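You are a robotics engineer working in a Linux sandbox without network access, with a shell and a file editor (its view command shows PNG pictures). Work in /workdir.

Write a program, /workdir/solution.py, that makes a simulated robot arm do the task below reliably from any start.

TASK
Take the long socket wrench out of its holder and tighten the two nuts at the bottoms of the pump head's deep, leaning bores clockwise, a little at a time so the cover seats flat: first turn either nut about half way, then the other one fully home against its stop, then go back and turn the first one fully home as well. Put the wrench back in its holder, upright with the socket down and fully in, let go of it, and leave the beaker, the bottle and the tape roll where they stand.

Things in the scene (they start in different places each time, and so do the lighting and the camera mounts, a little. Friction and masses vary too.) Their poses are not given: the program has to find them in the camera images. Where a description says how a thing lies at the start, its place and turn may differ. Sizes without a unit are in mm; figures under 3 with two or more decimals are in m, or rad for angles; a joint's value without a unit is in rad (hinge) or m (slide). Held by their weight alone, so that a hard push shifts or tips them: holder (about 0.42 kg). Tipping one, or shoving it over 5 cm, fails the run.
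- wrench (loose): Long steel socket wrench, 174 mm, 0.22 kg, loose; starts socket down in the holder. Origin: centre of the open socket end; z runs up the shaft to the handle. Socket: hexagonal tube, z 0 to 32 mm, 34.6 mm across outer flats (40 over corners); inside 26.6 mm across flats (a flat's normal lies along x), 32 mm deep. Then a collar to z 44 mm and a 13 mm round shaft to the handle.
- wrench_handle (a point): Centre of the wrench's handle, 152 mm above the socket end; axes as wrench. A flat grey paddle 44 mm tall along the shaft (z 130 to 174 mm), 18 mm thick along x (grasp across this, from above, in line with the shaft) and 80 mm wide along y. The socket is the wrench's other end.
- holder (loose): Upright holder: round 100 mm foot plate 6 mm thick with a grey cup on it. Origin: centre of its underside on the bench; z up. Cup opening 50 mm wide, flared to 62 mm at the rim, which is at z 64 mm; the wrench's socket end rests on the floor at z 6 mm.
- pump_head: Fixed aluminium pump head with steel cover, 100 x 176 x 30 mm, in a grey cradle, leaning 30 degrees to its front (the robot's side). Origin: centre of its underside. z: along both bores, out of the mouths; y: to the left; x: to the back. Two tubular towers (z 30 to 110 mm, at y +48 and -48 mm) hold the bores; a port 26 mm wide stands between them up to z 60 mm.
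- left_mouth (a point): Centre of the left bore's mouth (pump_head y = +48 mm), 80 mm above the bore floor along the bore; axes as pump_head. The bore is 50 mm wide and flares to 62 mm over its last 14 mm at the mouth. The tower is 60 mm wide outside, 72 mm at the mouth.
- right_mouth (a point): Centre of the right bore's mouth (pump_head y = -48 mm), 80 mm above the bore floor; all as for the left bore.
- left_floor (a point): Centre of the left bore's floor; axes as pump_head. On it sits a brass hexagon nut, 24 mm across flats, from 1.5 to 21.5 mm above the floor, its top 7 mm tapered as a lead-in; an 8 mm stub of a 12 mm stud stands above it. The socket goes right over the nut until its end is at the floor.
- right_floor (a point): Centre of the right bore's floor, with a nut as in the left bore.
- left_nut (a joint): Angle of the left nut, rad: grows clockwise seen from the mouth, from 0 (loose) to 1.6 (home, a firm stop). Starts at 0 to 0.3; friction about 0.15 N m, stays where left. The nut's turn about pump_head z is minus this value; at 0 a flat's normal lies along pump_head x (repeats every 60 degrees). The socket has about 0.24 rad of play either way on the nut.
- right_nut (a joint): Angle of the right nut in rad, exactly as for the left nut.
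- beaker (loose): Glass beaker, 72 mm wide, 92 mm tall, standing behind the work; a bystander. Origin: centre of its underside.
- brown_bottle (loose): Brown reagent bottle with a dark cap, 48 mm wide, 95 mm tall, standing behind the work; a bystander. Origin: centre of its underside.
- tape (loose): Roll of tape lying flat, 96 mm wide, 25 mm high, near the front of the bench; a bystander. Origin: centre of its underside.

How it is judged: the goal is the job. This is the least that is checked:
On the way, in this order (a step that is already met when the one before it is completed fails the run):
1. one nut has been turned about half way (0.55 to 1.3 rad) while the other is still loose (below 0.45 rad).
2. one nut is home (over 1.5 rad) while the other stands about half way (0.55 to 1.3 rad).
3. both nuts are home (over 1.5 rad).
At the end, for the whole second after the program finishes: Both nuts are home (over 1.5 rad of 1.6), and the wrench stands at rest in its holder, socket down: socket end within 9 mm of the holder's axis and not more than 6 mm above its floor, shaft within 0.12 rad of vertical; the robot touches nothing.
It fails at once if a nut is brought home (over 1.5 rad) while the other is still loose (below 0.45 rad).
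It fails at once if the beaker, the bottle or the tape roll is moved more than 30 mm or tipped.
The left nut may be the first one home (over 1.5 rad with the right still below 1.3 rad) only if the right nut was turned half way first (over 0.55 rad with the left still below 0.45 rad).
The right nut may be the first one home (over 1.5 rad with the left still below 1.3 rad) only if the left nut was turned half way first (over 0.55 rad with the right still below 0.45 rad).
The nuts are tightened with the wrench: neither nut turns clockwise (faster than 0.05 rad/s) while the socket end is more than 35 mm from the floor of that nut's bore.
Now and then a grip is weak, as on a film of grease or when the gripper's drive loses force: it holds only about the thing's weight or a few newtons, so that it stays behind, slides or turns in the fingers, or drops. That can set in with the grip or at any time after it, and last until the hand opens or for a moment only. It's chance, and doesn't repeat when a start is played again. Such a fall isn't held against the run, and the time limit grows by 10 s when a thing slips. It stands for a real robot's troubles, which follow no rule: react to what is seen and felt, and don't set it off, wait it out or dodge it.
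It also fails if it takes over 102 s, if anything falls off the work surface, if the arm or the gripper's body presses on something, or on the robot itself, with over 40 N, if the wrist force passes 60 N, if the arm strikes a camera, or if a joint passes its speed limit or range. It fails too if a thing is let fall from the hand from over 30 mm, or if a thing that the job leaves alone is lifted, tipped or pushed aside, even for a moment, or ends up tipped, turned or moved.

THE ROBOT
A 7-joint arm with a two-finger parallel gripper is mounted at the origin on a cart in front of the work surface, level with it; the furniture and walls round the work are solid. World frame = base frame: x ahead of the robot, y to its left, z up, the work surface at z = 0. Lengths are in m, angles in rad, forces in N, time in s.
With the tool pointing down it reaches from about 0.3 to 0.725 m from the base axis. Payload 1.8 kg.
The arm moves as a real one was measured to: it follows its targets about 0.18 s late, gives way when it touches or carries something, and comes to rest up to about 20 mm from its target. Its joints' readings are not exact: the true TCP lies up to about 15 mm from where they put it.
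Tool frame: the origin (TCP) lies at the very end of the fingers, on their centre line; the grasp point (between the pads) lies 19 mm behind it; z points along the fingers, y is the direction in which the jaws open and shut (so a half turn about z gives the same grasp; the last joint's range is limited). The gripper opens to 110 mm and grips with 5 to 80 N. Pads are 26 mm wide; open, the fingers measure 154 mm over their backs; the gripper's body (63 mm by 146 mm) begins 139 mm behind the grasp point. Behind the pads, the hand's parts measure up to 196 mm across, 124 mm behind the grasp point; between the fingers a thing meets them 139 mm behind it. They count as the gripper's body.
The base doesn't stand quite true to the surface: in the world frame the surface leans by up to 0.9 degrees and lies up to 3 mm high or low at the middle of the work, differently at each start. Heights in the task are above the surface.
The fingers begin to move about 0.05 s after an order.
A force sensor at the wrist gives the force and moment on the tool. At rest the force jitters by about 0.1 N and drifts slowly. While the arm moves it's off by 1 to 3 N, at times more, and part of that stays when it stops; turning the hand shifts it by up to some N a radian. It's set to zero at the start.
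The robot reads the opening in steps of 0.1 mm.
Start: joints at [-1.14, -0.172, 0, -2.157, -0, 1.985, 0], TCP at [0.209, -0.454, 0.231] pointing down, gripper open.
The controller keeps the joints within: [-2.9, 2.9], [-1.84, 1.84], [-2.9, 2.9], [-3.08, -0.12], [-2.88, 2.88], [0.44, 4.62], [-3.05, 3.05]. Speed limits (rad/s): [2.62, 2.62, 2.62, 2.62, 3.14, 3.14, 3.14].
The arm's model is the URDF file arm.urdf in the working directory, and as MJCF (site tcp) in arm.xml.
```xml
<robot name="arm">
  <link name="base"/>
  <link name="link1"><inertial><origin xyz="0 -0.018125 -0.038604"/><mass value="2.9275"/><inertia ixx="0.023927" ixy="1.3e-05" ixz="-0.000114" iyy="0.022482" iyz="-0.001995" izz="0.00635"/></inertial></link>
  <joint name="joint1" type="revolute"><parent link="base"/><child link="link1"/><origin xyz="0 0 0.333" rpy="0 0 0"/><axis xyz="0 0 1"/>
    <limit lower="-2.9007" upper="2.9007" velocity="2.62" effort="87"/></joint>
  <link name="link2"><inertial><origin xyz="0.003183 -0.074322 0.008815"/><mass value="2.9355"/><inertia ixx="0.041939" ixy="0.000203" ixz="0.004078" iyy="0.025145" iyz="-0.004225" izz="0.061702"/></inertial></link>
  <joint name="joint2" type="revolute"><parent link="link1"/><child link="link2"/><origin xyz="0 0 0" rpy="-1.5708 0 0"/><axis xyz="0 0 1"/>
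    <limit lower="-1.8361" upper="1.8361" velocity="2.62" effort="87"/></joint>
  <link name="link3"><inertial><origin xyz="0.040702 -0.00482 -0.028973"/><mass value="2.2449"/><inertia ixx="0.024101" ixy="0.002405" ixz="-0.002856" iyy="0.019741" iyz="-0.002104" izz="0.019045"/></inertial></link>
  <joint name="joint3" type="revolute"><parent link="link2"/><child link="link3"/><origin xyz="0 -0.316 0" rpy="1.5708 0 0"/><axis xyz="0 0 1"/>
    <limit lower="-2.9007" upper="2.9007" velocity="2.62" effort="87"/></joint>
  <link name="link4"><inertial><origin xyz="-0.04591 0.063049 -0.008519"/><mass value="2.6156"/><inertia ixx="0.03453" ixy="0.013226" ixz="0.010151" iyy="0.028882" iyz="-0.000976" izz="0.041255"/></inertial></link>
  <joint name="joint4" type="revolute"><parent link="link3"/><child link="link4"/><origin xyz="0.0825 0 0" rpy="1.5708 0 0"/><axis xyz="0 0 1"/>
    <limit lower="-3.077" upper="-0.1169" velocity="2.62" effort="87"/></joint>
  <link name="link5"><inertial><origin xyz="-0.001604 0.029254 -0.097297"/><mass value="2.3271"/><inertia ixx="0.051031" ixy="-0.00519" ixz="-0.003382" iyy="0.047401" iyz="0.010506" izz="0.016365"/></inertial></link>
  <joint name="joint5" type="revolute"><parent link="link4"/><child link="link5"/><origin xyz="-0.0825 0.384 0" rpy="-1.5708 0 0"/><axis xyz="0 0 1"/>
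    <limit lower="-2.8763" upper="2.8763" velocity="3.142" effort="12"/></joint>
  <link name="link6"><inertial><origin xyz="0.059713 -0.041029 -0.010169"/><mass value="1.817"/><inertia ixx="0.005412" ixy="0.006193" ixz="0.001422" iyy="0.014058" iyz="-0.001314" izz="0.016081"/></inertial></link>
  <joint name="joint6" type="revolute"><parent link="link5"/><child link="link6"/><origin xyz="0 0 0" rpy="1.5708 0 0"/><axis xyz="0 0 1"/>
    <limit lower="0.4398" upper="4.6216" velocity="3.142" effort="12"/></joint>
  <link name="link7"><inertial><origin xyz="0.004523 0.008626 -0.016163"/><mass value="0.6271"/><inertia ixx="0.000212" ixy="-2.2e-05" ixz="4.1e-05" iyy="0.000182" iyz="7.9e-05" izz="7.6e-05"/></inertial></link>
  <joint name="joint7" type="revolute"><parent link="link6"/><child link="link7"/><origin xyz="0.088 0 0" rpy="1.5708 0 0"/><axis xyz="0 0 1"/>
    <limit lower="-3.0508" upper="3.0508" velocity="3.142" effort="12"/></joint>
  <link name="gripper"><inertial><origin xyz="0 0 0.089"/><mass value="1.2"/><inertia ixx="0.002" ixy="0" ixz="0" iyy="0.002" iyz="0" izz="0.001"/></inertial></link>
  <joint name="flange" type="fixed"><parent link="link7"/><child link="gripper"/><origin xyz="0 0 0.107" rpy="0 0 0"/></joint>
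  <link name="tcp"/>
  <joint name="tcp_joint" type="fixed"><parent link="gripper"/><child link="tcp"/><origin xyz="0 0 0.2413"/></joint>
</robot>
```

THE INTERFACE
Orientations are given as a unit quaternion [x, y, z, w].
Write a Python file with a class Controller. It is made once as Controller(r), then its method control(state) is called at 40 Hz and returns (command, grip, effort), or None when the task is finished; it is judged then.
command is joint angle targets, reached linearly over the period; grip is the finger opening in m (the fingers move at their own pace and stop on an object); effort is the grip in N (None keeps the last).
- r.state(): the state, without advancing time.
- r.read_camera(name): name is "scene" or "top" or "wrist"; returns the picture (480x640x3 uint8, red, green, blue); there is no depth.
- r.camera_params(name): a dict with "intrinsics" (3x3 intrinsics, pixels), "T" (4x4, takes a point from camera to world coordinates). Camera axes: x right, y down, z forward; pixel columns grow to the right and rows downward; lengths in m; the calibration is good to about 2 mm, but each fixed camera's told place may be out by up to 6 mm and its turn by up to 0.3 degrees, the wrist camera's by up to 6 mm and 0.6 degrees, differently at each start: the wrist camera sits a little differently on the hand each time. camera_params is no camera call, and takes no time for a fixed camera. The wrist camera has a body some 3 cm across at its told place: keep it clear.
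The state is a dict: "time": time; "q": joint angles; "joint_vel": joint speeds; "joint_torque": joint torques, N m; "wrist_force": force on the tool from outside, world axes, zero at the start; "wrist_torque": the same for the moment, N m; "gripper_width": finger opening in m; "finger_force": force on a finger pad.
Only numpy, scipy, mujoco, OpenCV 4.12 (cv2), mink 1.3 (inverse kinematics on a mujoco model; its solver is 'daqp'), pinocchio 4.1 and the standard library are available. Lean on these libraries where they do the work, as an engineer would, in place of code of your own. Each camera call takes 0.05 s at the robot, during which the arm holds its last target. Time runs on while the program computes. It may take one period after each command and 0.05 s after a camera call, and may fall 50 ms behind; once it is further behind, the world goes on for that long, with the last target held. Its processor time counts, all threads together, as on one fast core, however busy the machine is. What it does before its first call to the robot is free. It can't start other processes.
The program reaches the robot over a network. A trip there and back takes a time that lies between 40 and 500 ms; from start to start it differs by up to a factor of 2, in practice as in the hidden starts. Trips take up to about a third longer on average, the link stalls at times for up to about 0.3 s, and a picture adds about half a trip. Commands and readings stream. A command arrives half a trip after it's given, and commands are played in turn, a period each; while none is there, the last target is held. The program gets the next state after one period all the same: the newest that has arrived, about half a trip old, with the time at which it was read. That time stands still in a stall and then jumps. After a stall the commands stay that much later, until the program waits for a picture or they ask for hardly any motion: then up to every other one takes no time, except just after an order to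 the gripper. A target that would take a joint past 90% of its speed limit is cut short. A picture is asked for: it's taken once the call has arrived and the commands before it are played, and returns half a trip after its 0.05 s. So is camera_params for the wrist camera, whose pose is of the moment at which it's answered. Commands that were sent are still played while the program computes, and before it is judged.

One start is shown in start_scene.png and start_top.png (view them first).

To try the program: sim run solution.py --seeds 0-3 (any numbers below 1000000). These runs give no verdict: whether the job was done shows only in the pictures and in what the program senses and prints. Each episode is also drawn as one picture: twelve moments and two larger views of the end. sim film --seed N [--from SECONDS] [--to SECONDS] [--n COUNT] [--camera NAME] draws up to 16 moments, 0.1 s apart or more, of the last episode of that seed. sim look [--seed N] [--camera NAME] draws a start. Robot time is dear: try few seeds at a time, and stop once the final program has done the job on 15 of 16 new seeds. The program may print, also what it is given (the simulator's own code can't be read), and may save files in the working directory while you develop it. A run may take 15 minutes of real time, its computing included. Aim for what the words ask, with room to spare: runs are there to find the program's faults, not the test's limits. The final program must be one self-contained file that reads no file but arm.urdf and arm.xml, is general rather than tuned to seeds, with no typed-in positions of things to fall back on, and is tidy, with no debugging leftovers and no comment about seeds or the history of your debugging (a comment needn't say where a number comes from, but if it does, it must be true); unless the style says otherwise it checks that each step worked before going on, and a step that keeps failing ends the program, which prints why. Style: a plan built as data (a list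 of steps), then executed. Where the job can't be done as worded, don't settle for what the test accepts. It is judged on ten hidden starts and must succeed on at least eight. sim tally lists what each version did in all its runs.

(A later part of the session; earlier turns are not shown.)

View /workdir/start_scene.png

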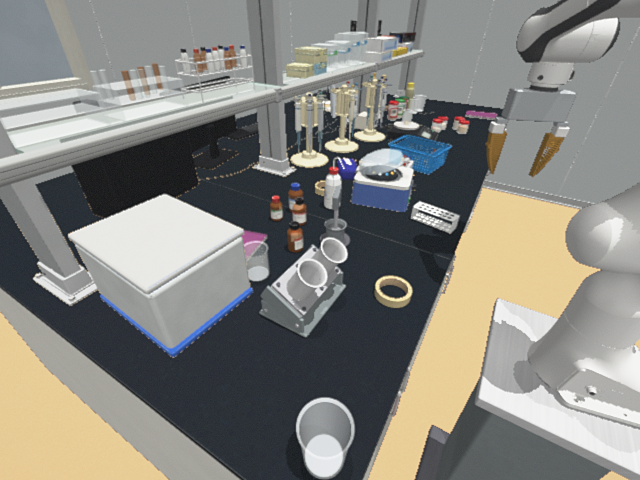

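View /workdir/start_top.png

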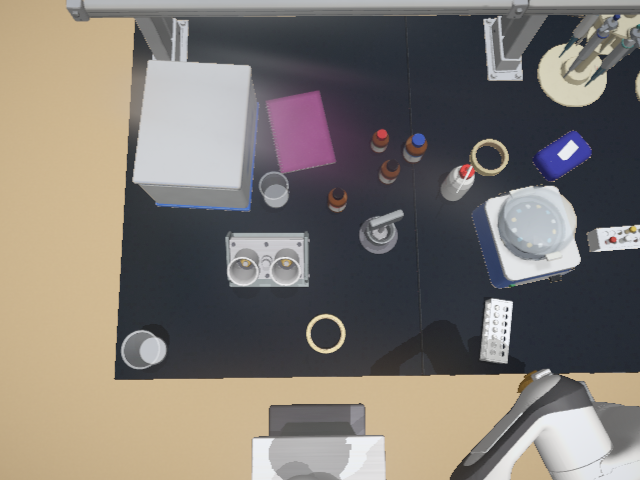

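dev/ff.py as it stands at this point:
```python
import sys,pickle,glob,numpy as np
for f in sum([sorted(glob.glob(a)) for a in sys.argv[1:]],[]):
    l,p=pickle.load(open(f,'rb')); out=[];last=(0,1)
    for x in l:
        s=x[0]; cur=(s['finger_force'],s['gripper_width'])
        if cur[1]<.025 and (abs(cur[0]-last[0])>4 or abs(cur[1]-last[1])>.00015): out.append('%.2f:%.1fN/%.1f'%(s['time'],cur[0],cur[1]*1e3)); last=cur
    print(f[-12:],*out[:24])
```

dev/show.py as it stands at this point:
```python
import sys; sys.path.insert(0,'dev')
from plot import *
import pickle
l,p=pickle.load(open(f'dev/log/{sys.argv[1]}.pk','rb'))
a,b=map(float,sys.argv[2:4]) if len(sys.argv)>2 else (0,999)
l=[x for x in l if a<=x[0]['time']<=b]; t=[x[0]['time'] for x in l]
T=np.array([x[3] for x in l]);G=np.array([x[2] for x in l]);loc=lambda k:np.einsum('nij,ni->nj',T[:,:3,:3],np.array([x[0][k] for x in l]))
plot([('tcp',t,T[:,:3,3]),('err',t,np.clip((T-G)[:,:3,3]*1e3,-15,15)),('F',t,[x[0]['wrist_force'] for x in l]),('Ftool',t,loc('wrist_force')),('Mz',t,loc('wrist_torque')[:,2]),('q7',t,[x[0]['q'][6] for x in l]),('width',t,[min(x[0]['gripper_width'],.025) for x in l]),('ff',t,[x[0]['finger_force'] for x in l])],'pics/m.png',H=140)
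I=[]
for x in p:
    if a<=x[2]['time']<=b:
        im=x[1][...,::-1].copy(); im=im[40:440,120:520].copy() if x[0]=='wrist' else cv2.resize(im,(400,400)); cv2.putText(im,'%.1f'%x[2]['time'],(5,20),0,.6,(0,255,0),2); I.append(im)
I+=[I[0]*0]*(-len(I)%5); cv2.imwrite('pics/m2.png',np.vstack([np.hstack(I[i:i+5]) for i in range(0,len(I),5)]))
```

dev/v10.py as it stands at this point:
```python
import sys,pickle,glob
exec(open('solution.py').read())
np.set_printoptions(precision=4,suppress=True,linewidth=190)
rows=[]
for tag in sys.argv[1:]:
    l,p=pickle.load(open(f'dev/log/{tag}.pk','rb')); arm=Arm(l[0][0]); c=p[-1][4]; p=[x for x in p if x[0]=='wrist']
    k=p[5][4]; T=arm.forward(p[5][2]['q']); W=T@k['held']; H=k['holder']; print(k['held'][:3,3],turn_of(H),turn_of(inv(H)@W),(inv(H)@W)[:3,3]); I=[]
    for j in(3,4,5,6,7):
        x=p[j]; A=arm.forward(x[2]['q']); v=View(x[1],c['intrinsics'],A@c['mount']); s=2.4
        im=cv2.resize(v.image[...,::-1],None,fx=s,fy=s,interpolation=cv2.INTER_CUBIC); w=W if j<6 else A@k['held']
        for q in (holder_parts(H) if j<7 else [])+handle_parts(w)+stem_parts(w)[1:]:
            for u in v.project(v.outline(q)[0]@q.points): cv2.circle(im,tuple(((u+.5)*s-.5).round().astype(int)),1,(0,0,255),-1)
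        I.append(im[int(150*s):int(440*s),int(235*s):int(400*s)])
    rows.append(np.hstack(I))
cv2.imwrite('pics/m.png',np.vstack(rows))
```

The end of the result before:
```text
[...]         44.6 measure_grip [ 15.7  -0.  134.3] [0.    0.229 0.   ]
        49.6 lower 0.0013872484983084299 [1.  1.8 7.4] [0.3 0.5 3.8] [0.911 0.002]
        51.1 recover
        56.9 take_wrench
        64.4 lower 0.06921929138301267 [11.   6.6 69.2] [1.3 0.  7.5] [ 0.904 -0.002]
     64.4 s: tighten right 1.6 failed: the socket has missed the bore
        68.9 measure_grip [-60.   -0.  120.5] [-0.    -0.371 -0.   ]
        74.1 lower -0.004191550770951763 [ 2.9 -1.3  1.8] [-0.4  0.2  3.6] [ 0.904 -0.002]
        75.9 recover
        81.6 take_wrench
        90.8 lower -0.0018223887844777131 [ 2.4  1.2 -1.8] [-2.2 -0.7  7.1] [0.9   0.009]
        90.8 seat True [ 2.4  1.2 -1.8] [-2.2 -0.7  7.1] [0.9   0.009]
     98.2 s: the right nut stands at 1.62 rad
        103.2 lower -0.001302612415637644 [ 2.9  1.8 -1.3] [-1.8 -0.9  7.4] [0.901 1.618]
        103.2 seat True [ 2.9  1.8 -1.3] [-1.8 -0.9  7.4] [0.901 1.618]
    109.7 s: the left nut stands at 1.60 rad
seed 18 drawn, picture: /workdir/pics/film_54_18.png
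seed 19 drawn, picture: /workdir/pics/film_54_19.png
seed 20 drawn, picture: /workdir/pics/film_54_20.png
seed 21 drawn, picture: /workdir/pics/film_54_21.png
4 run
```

```bash
cd /workdir; python dev/ff.py dev/log/43989.pk dev/log/19645.pk; python dev/show.py 43989 10 82; sed -i "s/arm.forward(\(p\[5\]\[2\]\|x\[2\]\)\['q'\])/arm.forward(\1['q']+JOINT_OFFSET)/g; s#pics/m.png#pics/m3.png#" dev/v10.py; python dev/v10.py 43989 19645; python -c "
import cv2,numpy as np
cv2.imwrite('pics/m4.png',np.vstack([cv2.imread(f'pics/film_54_{s}.png')[675:] for s in (19,20)]))"
```

View /workdir/pics/m2.png

View /workdir/pics/m3.png

View /workdir/pics/m4.png

```text
log/43989.pk 15.28:0.0N/21.1 15.31:80.0N/15.8 34.12:80.0N/16.3 34.15:80.0N/17.3 34.17:80.0N/17.7 34.23:80.0N/18.0 37.00:1.7N/18.0 37.17:0.9N/18.5 37.20:0.0N/22.8 38.73:0.2N/19.7 38.75:79.9N/15.8 50.06:27.9N/16.5 50.08:0.0N/20.7 54.94:0.0N/21.1 54.97:80.0N/15.8 63.15:31.5N/16.5 64.35:81.2N/15.4 74.59:40.6N/15.9 74.62:0.0N/20.1 79.70:0.0N/21.1 79.72:80.2N/15.3
log/19645.pk 12.01:0.0N/24.4 12.03:82.6N/15.8 47.48:80.0N/16.9 47.50:80.0N/17.6 47.52:80.0N/17.8 48.00:80.0N/15.0 48.02:0.0N/9.3
[ 0.0008 -0.      0.1306] [0. 0. 0.] [-0.013  -0.0246 -2.9303] [0.0002 0.0003 0.006 ]
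[-0.001  -0.      0.1306] [0. 0. 0.] [-0.005  -0.0122 -0.3138] [ 0.001  -0.0003  0.006 ]
```

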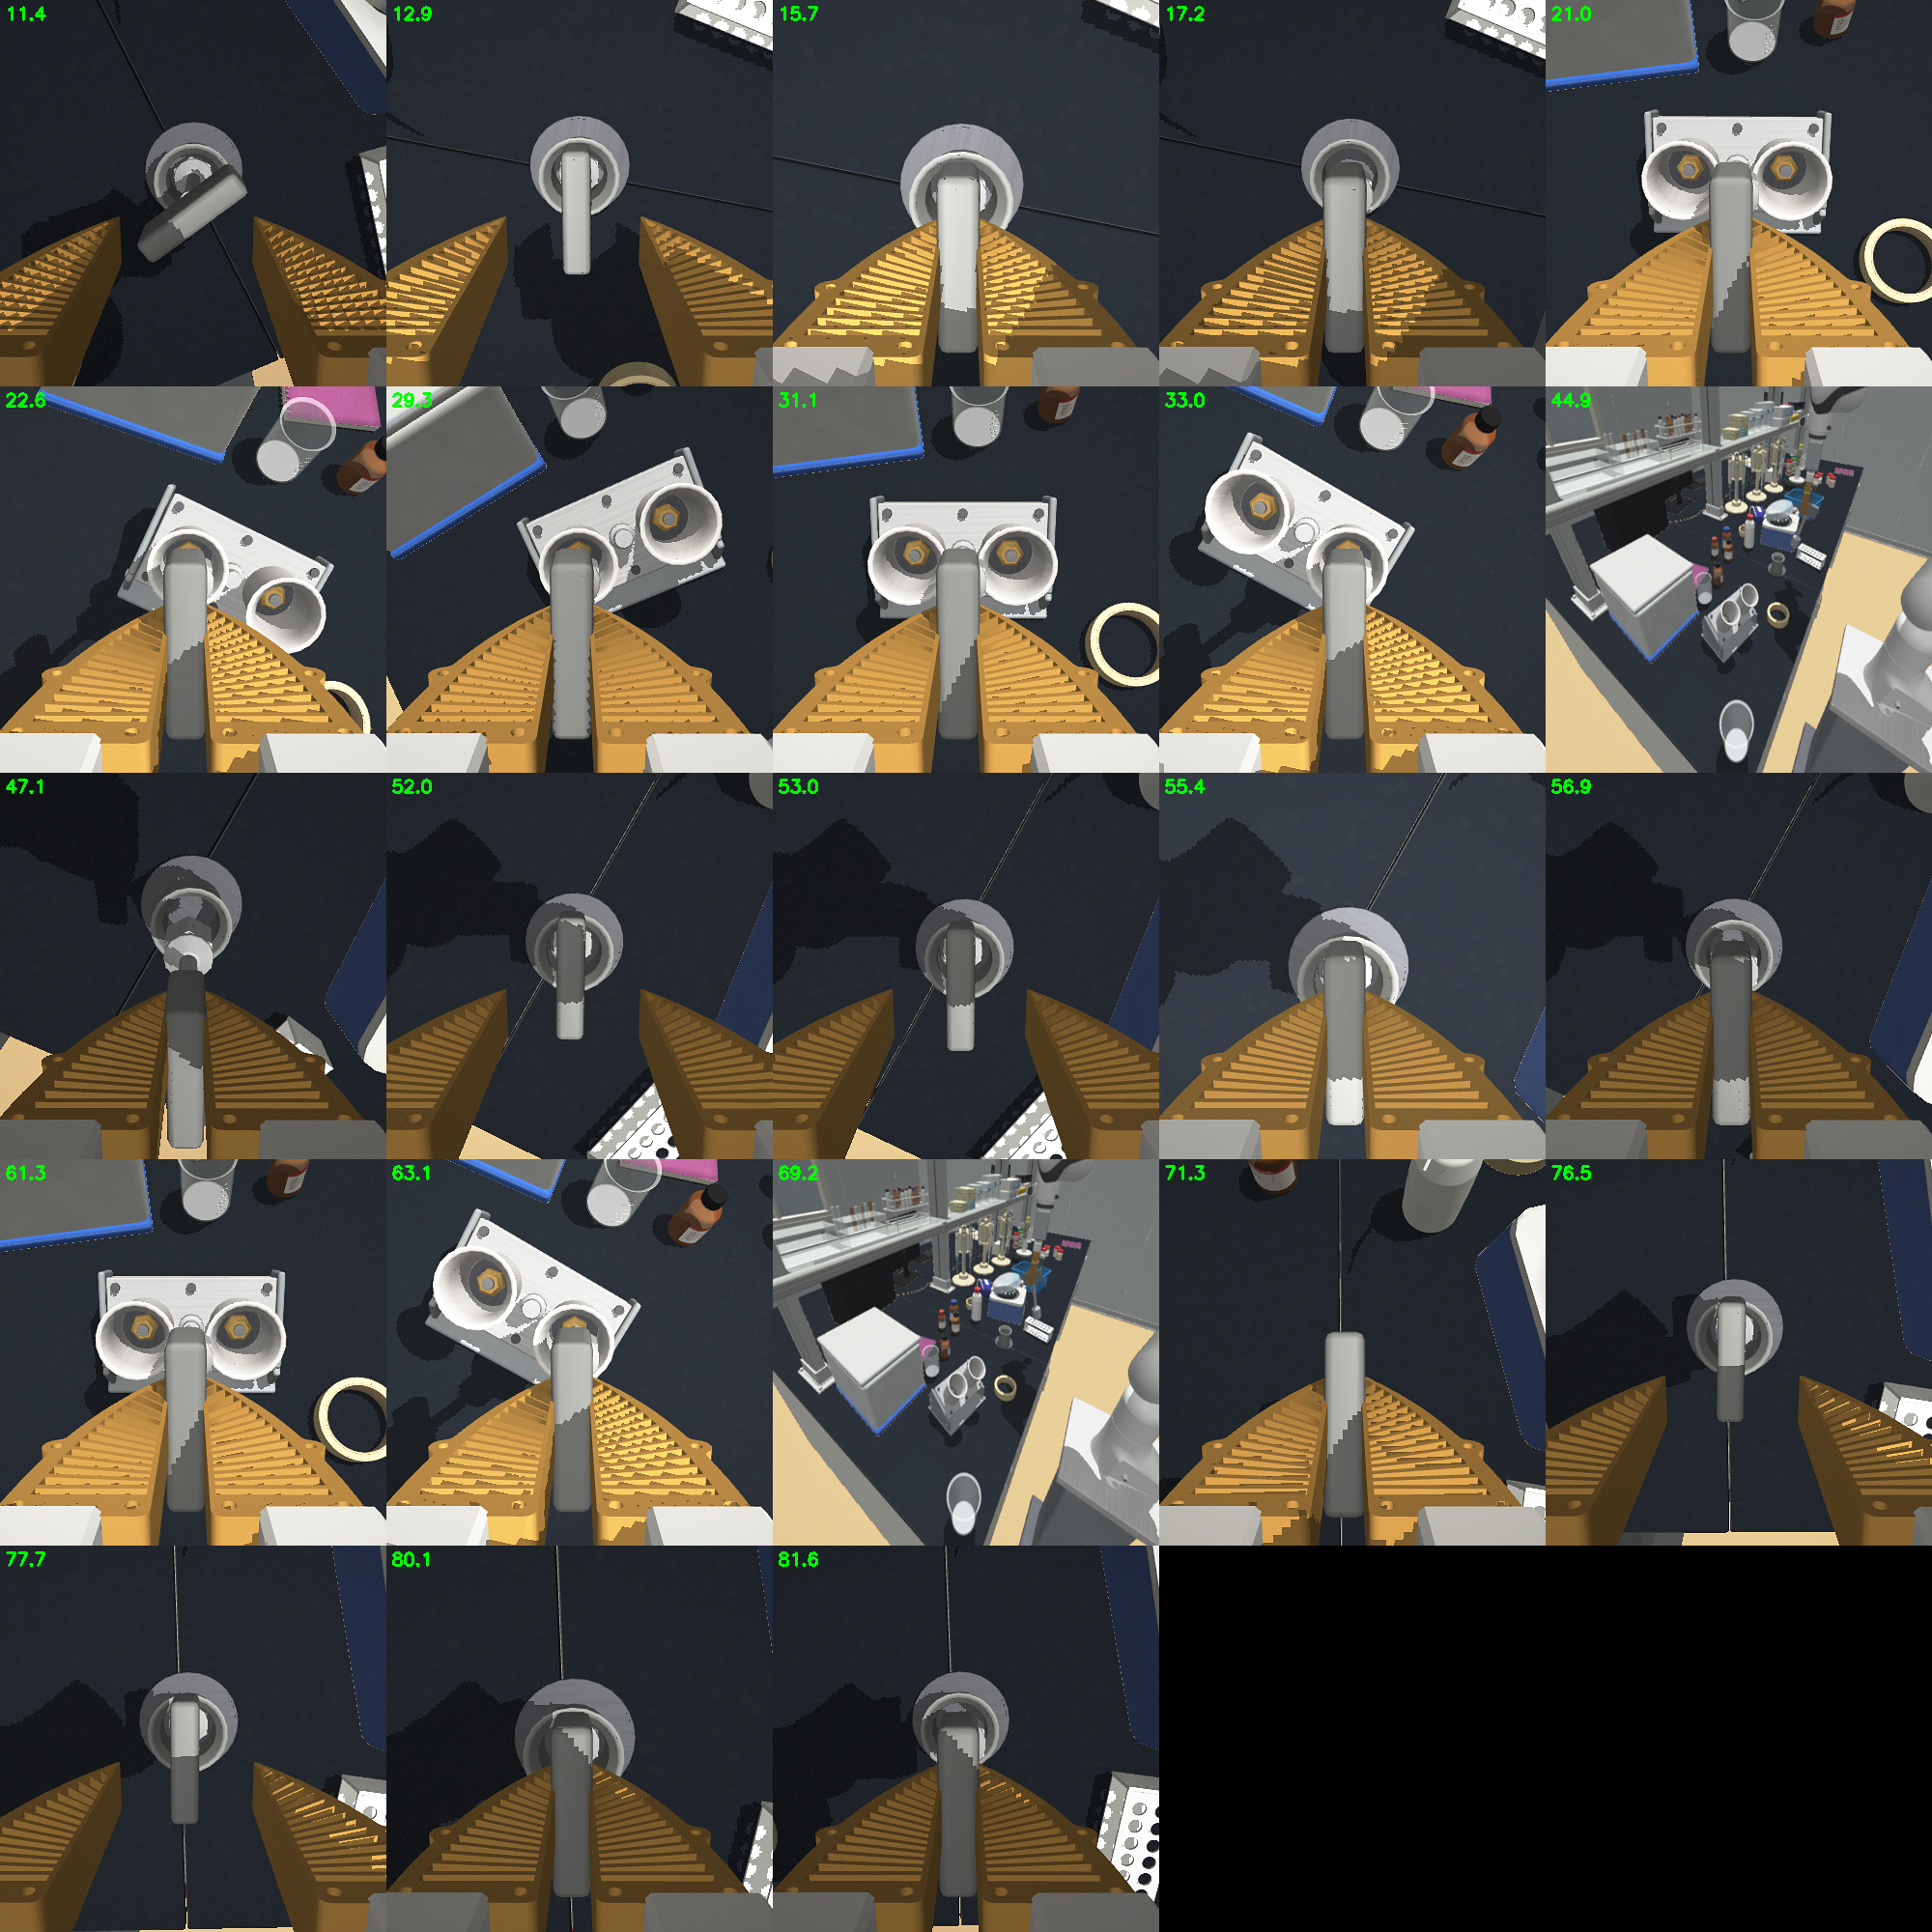

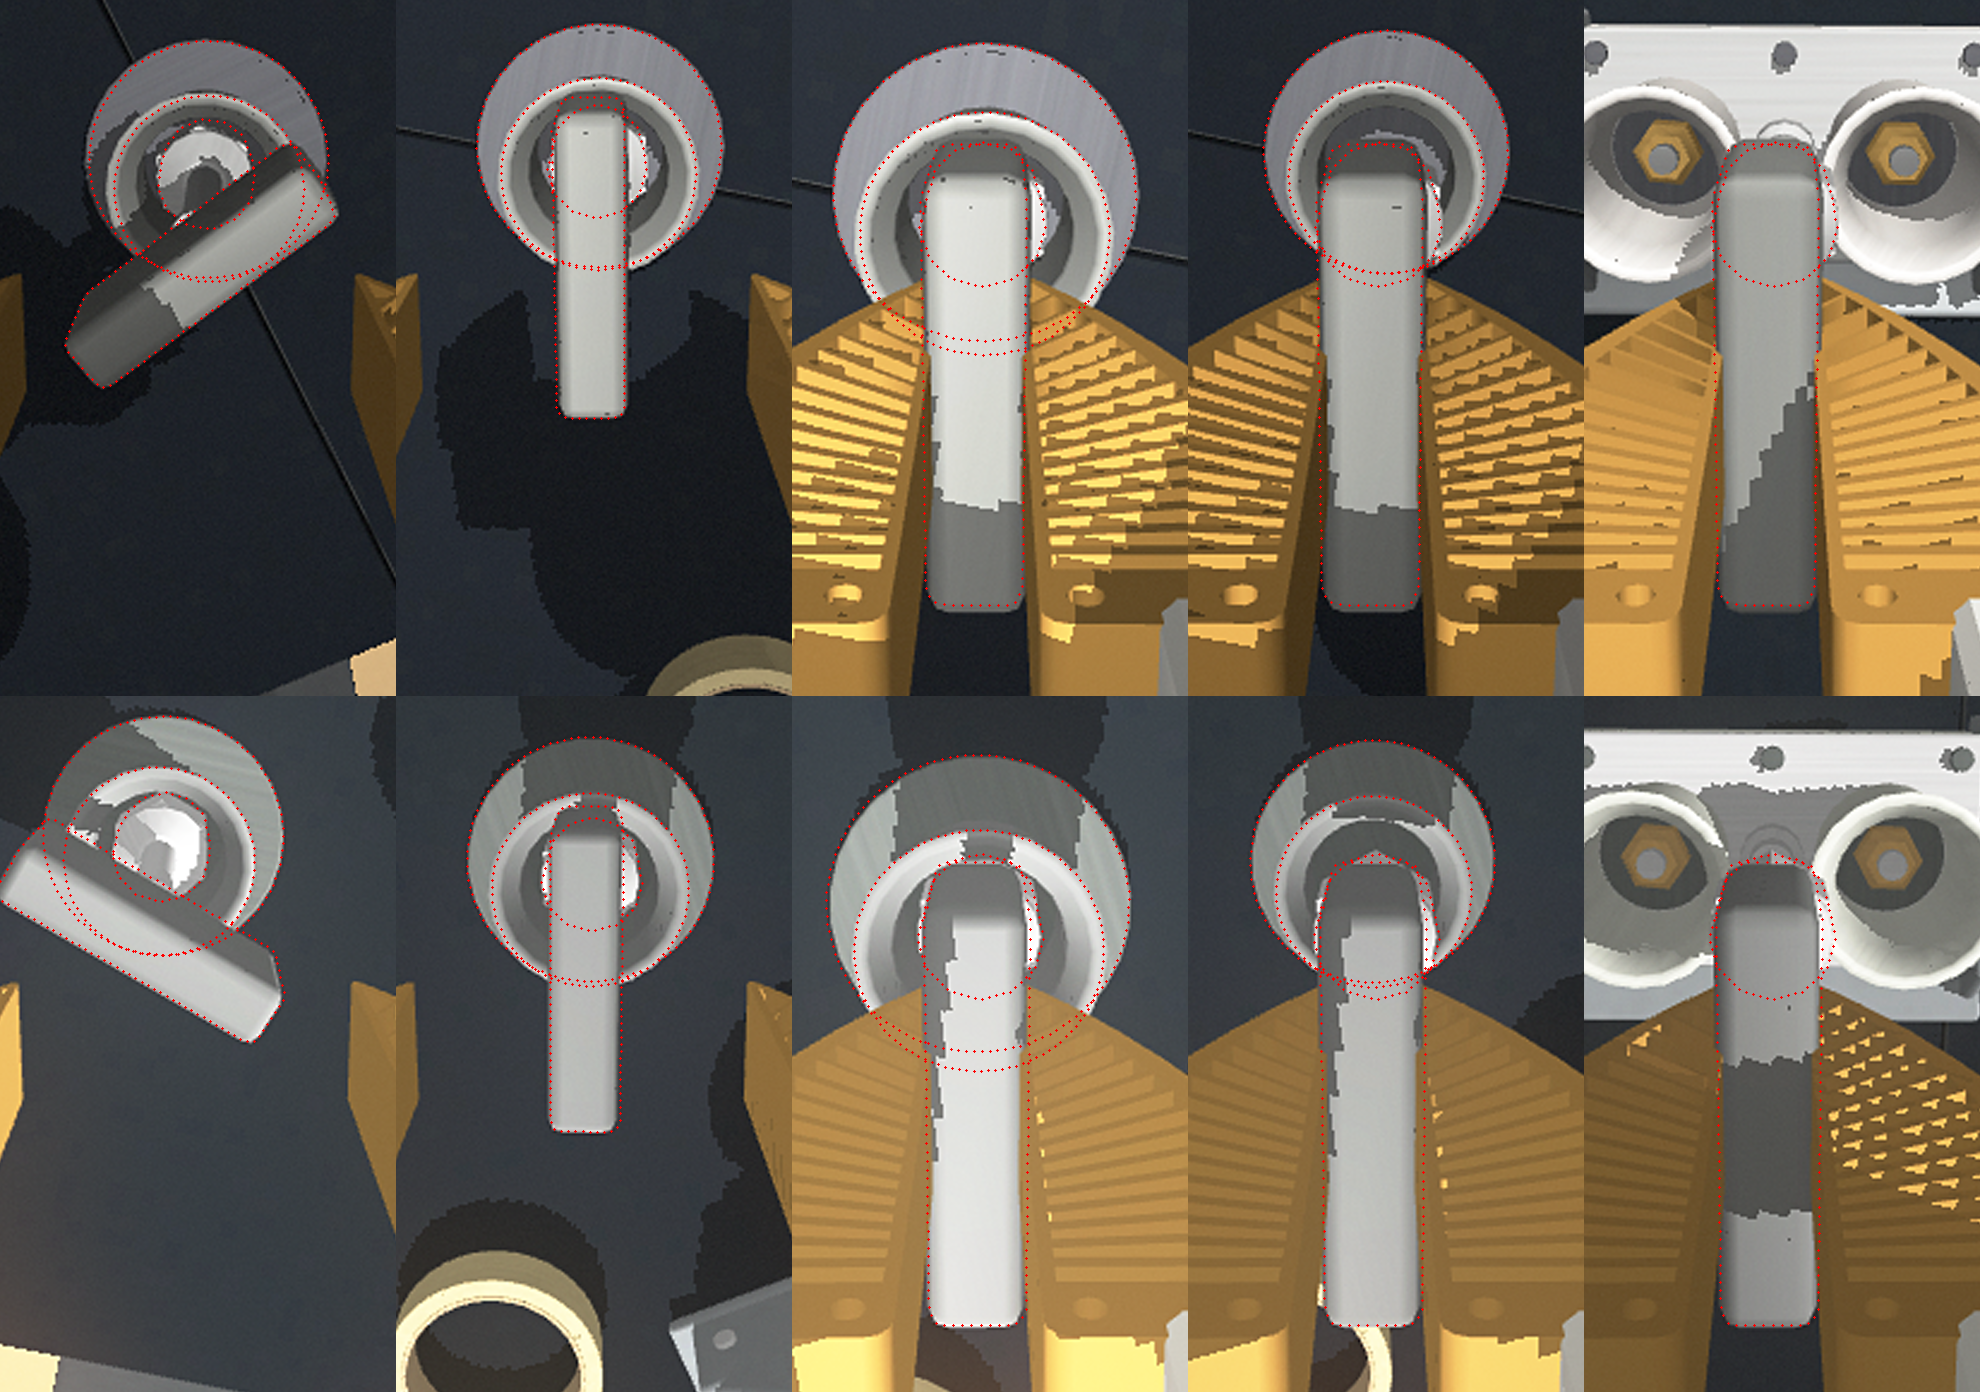

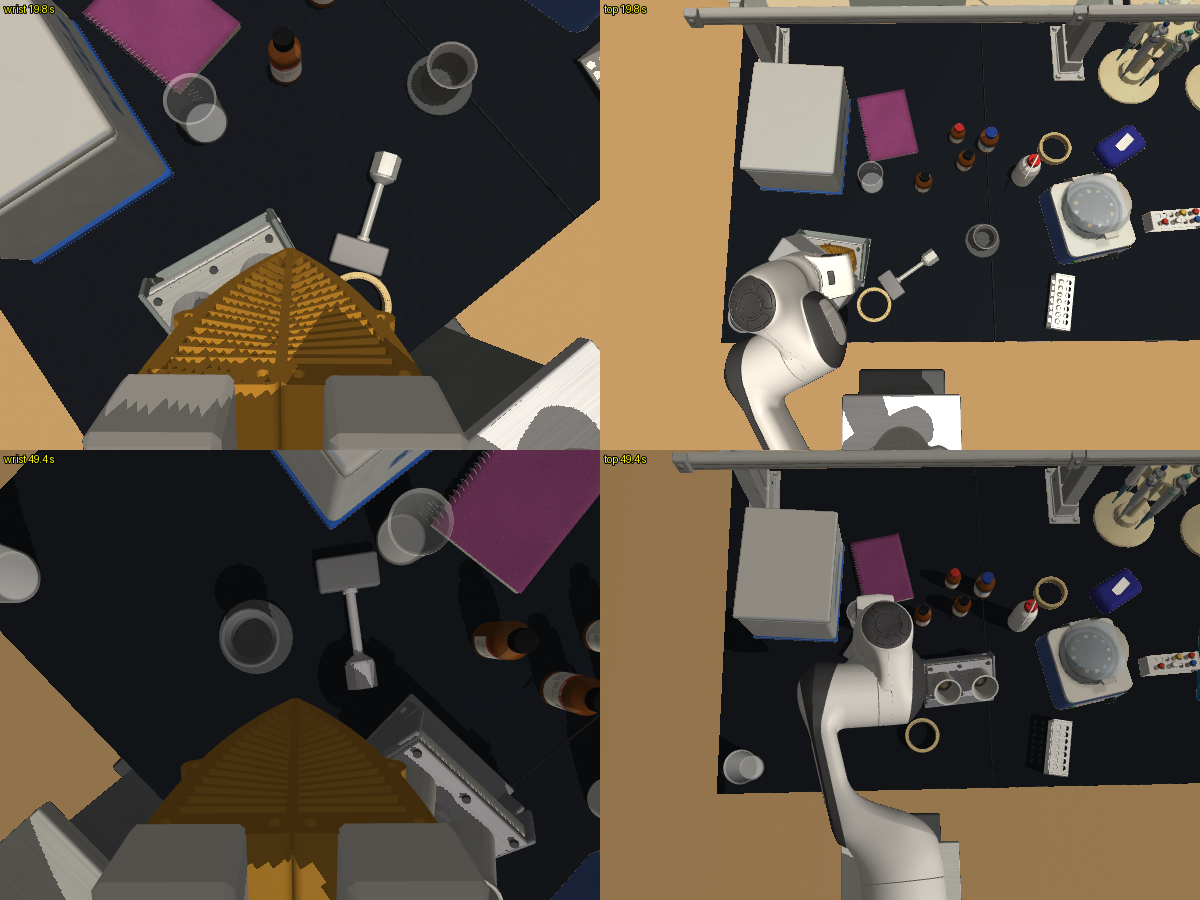

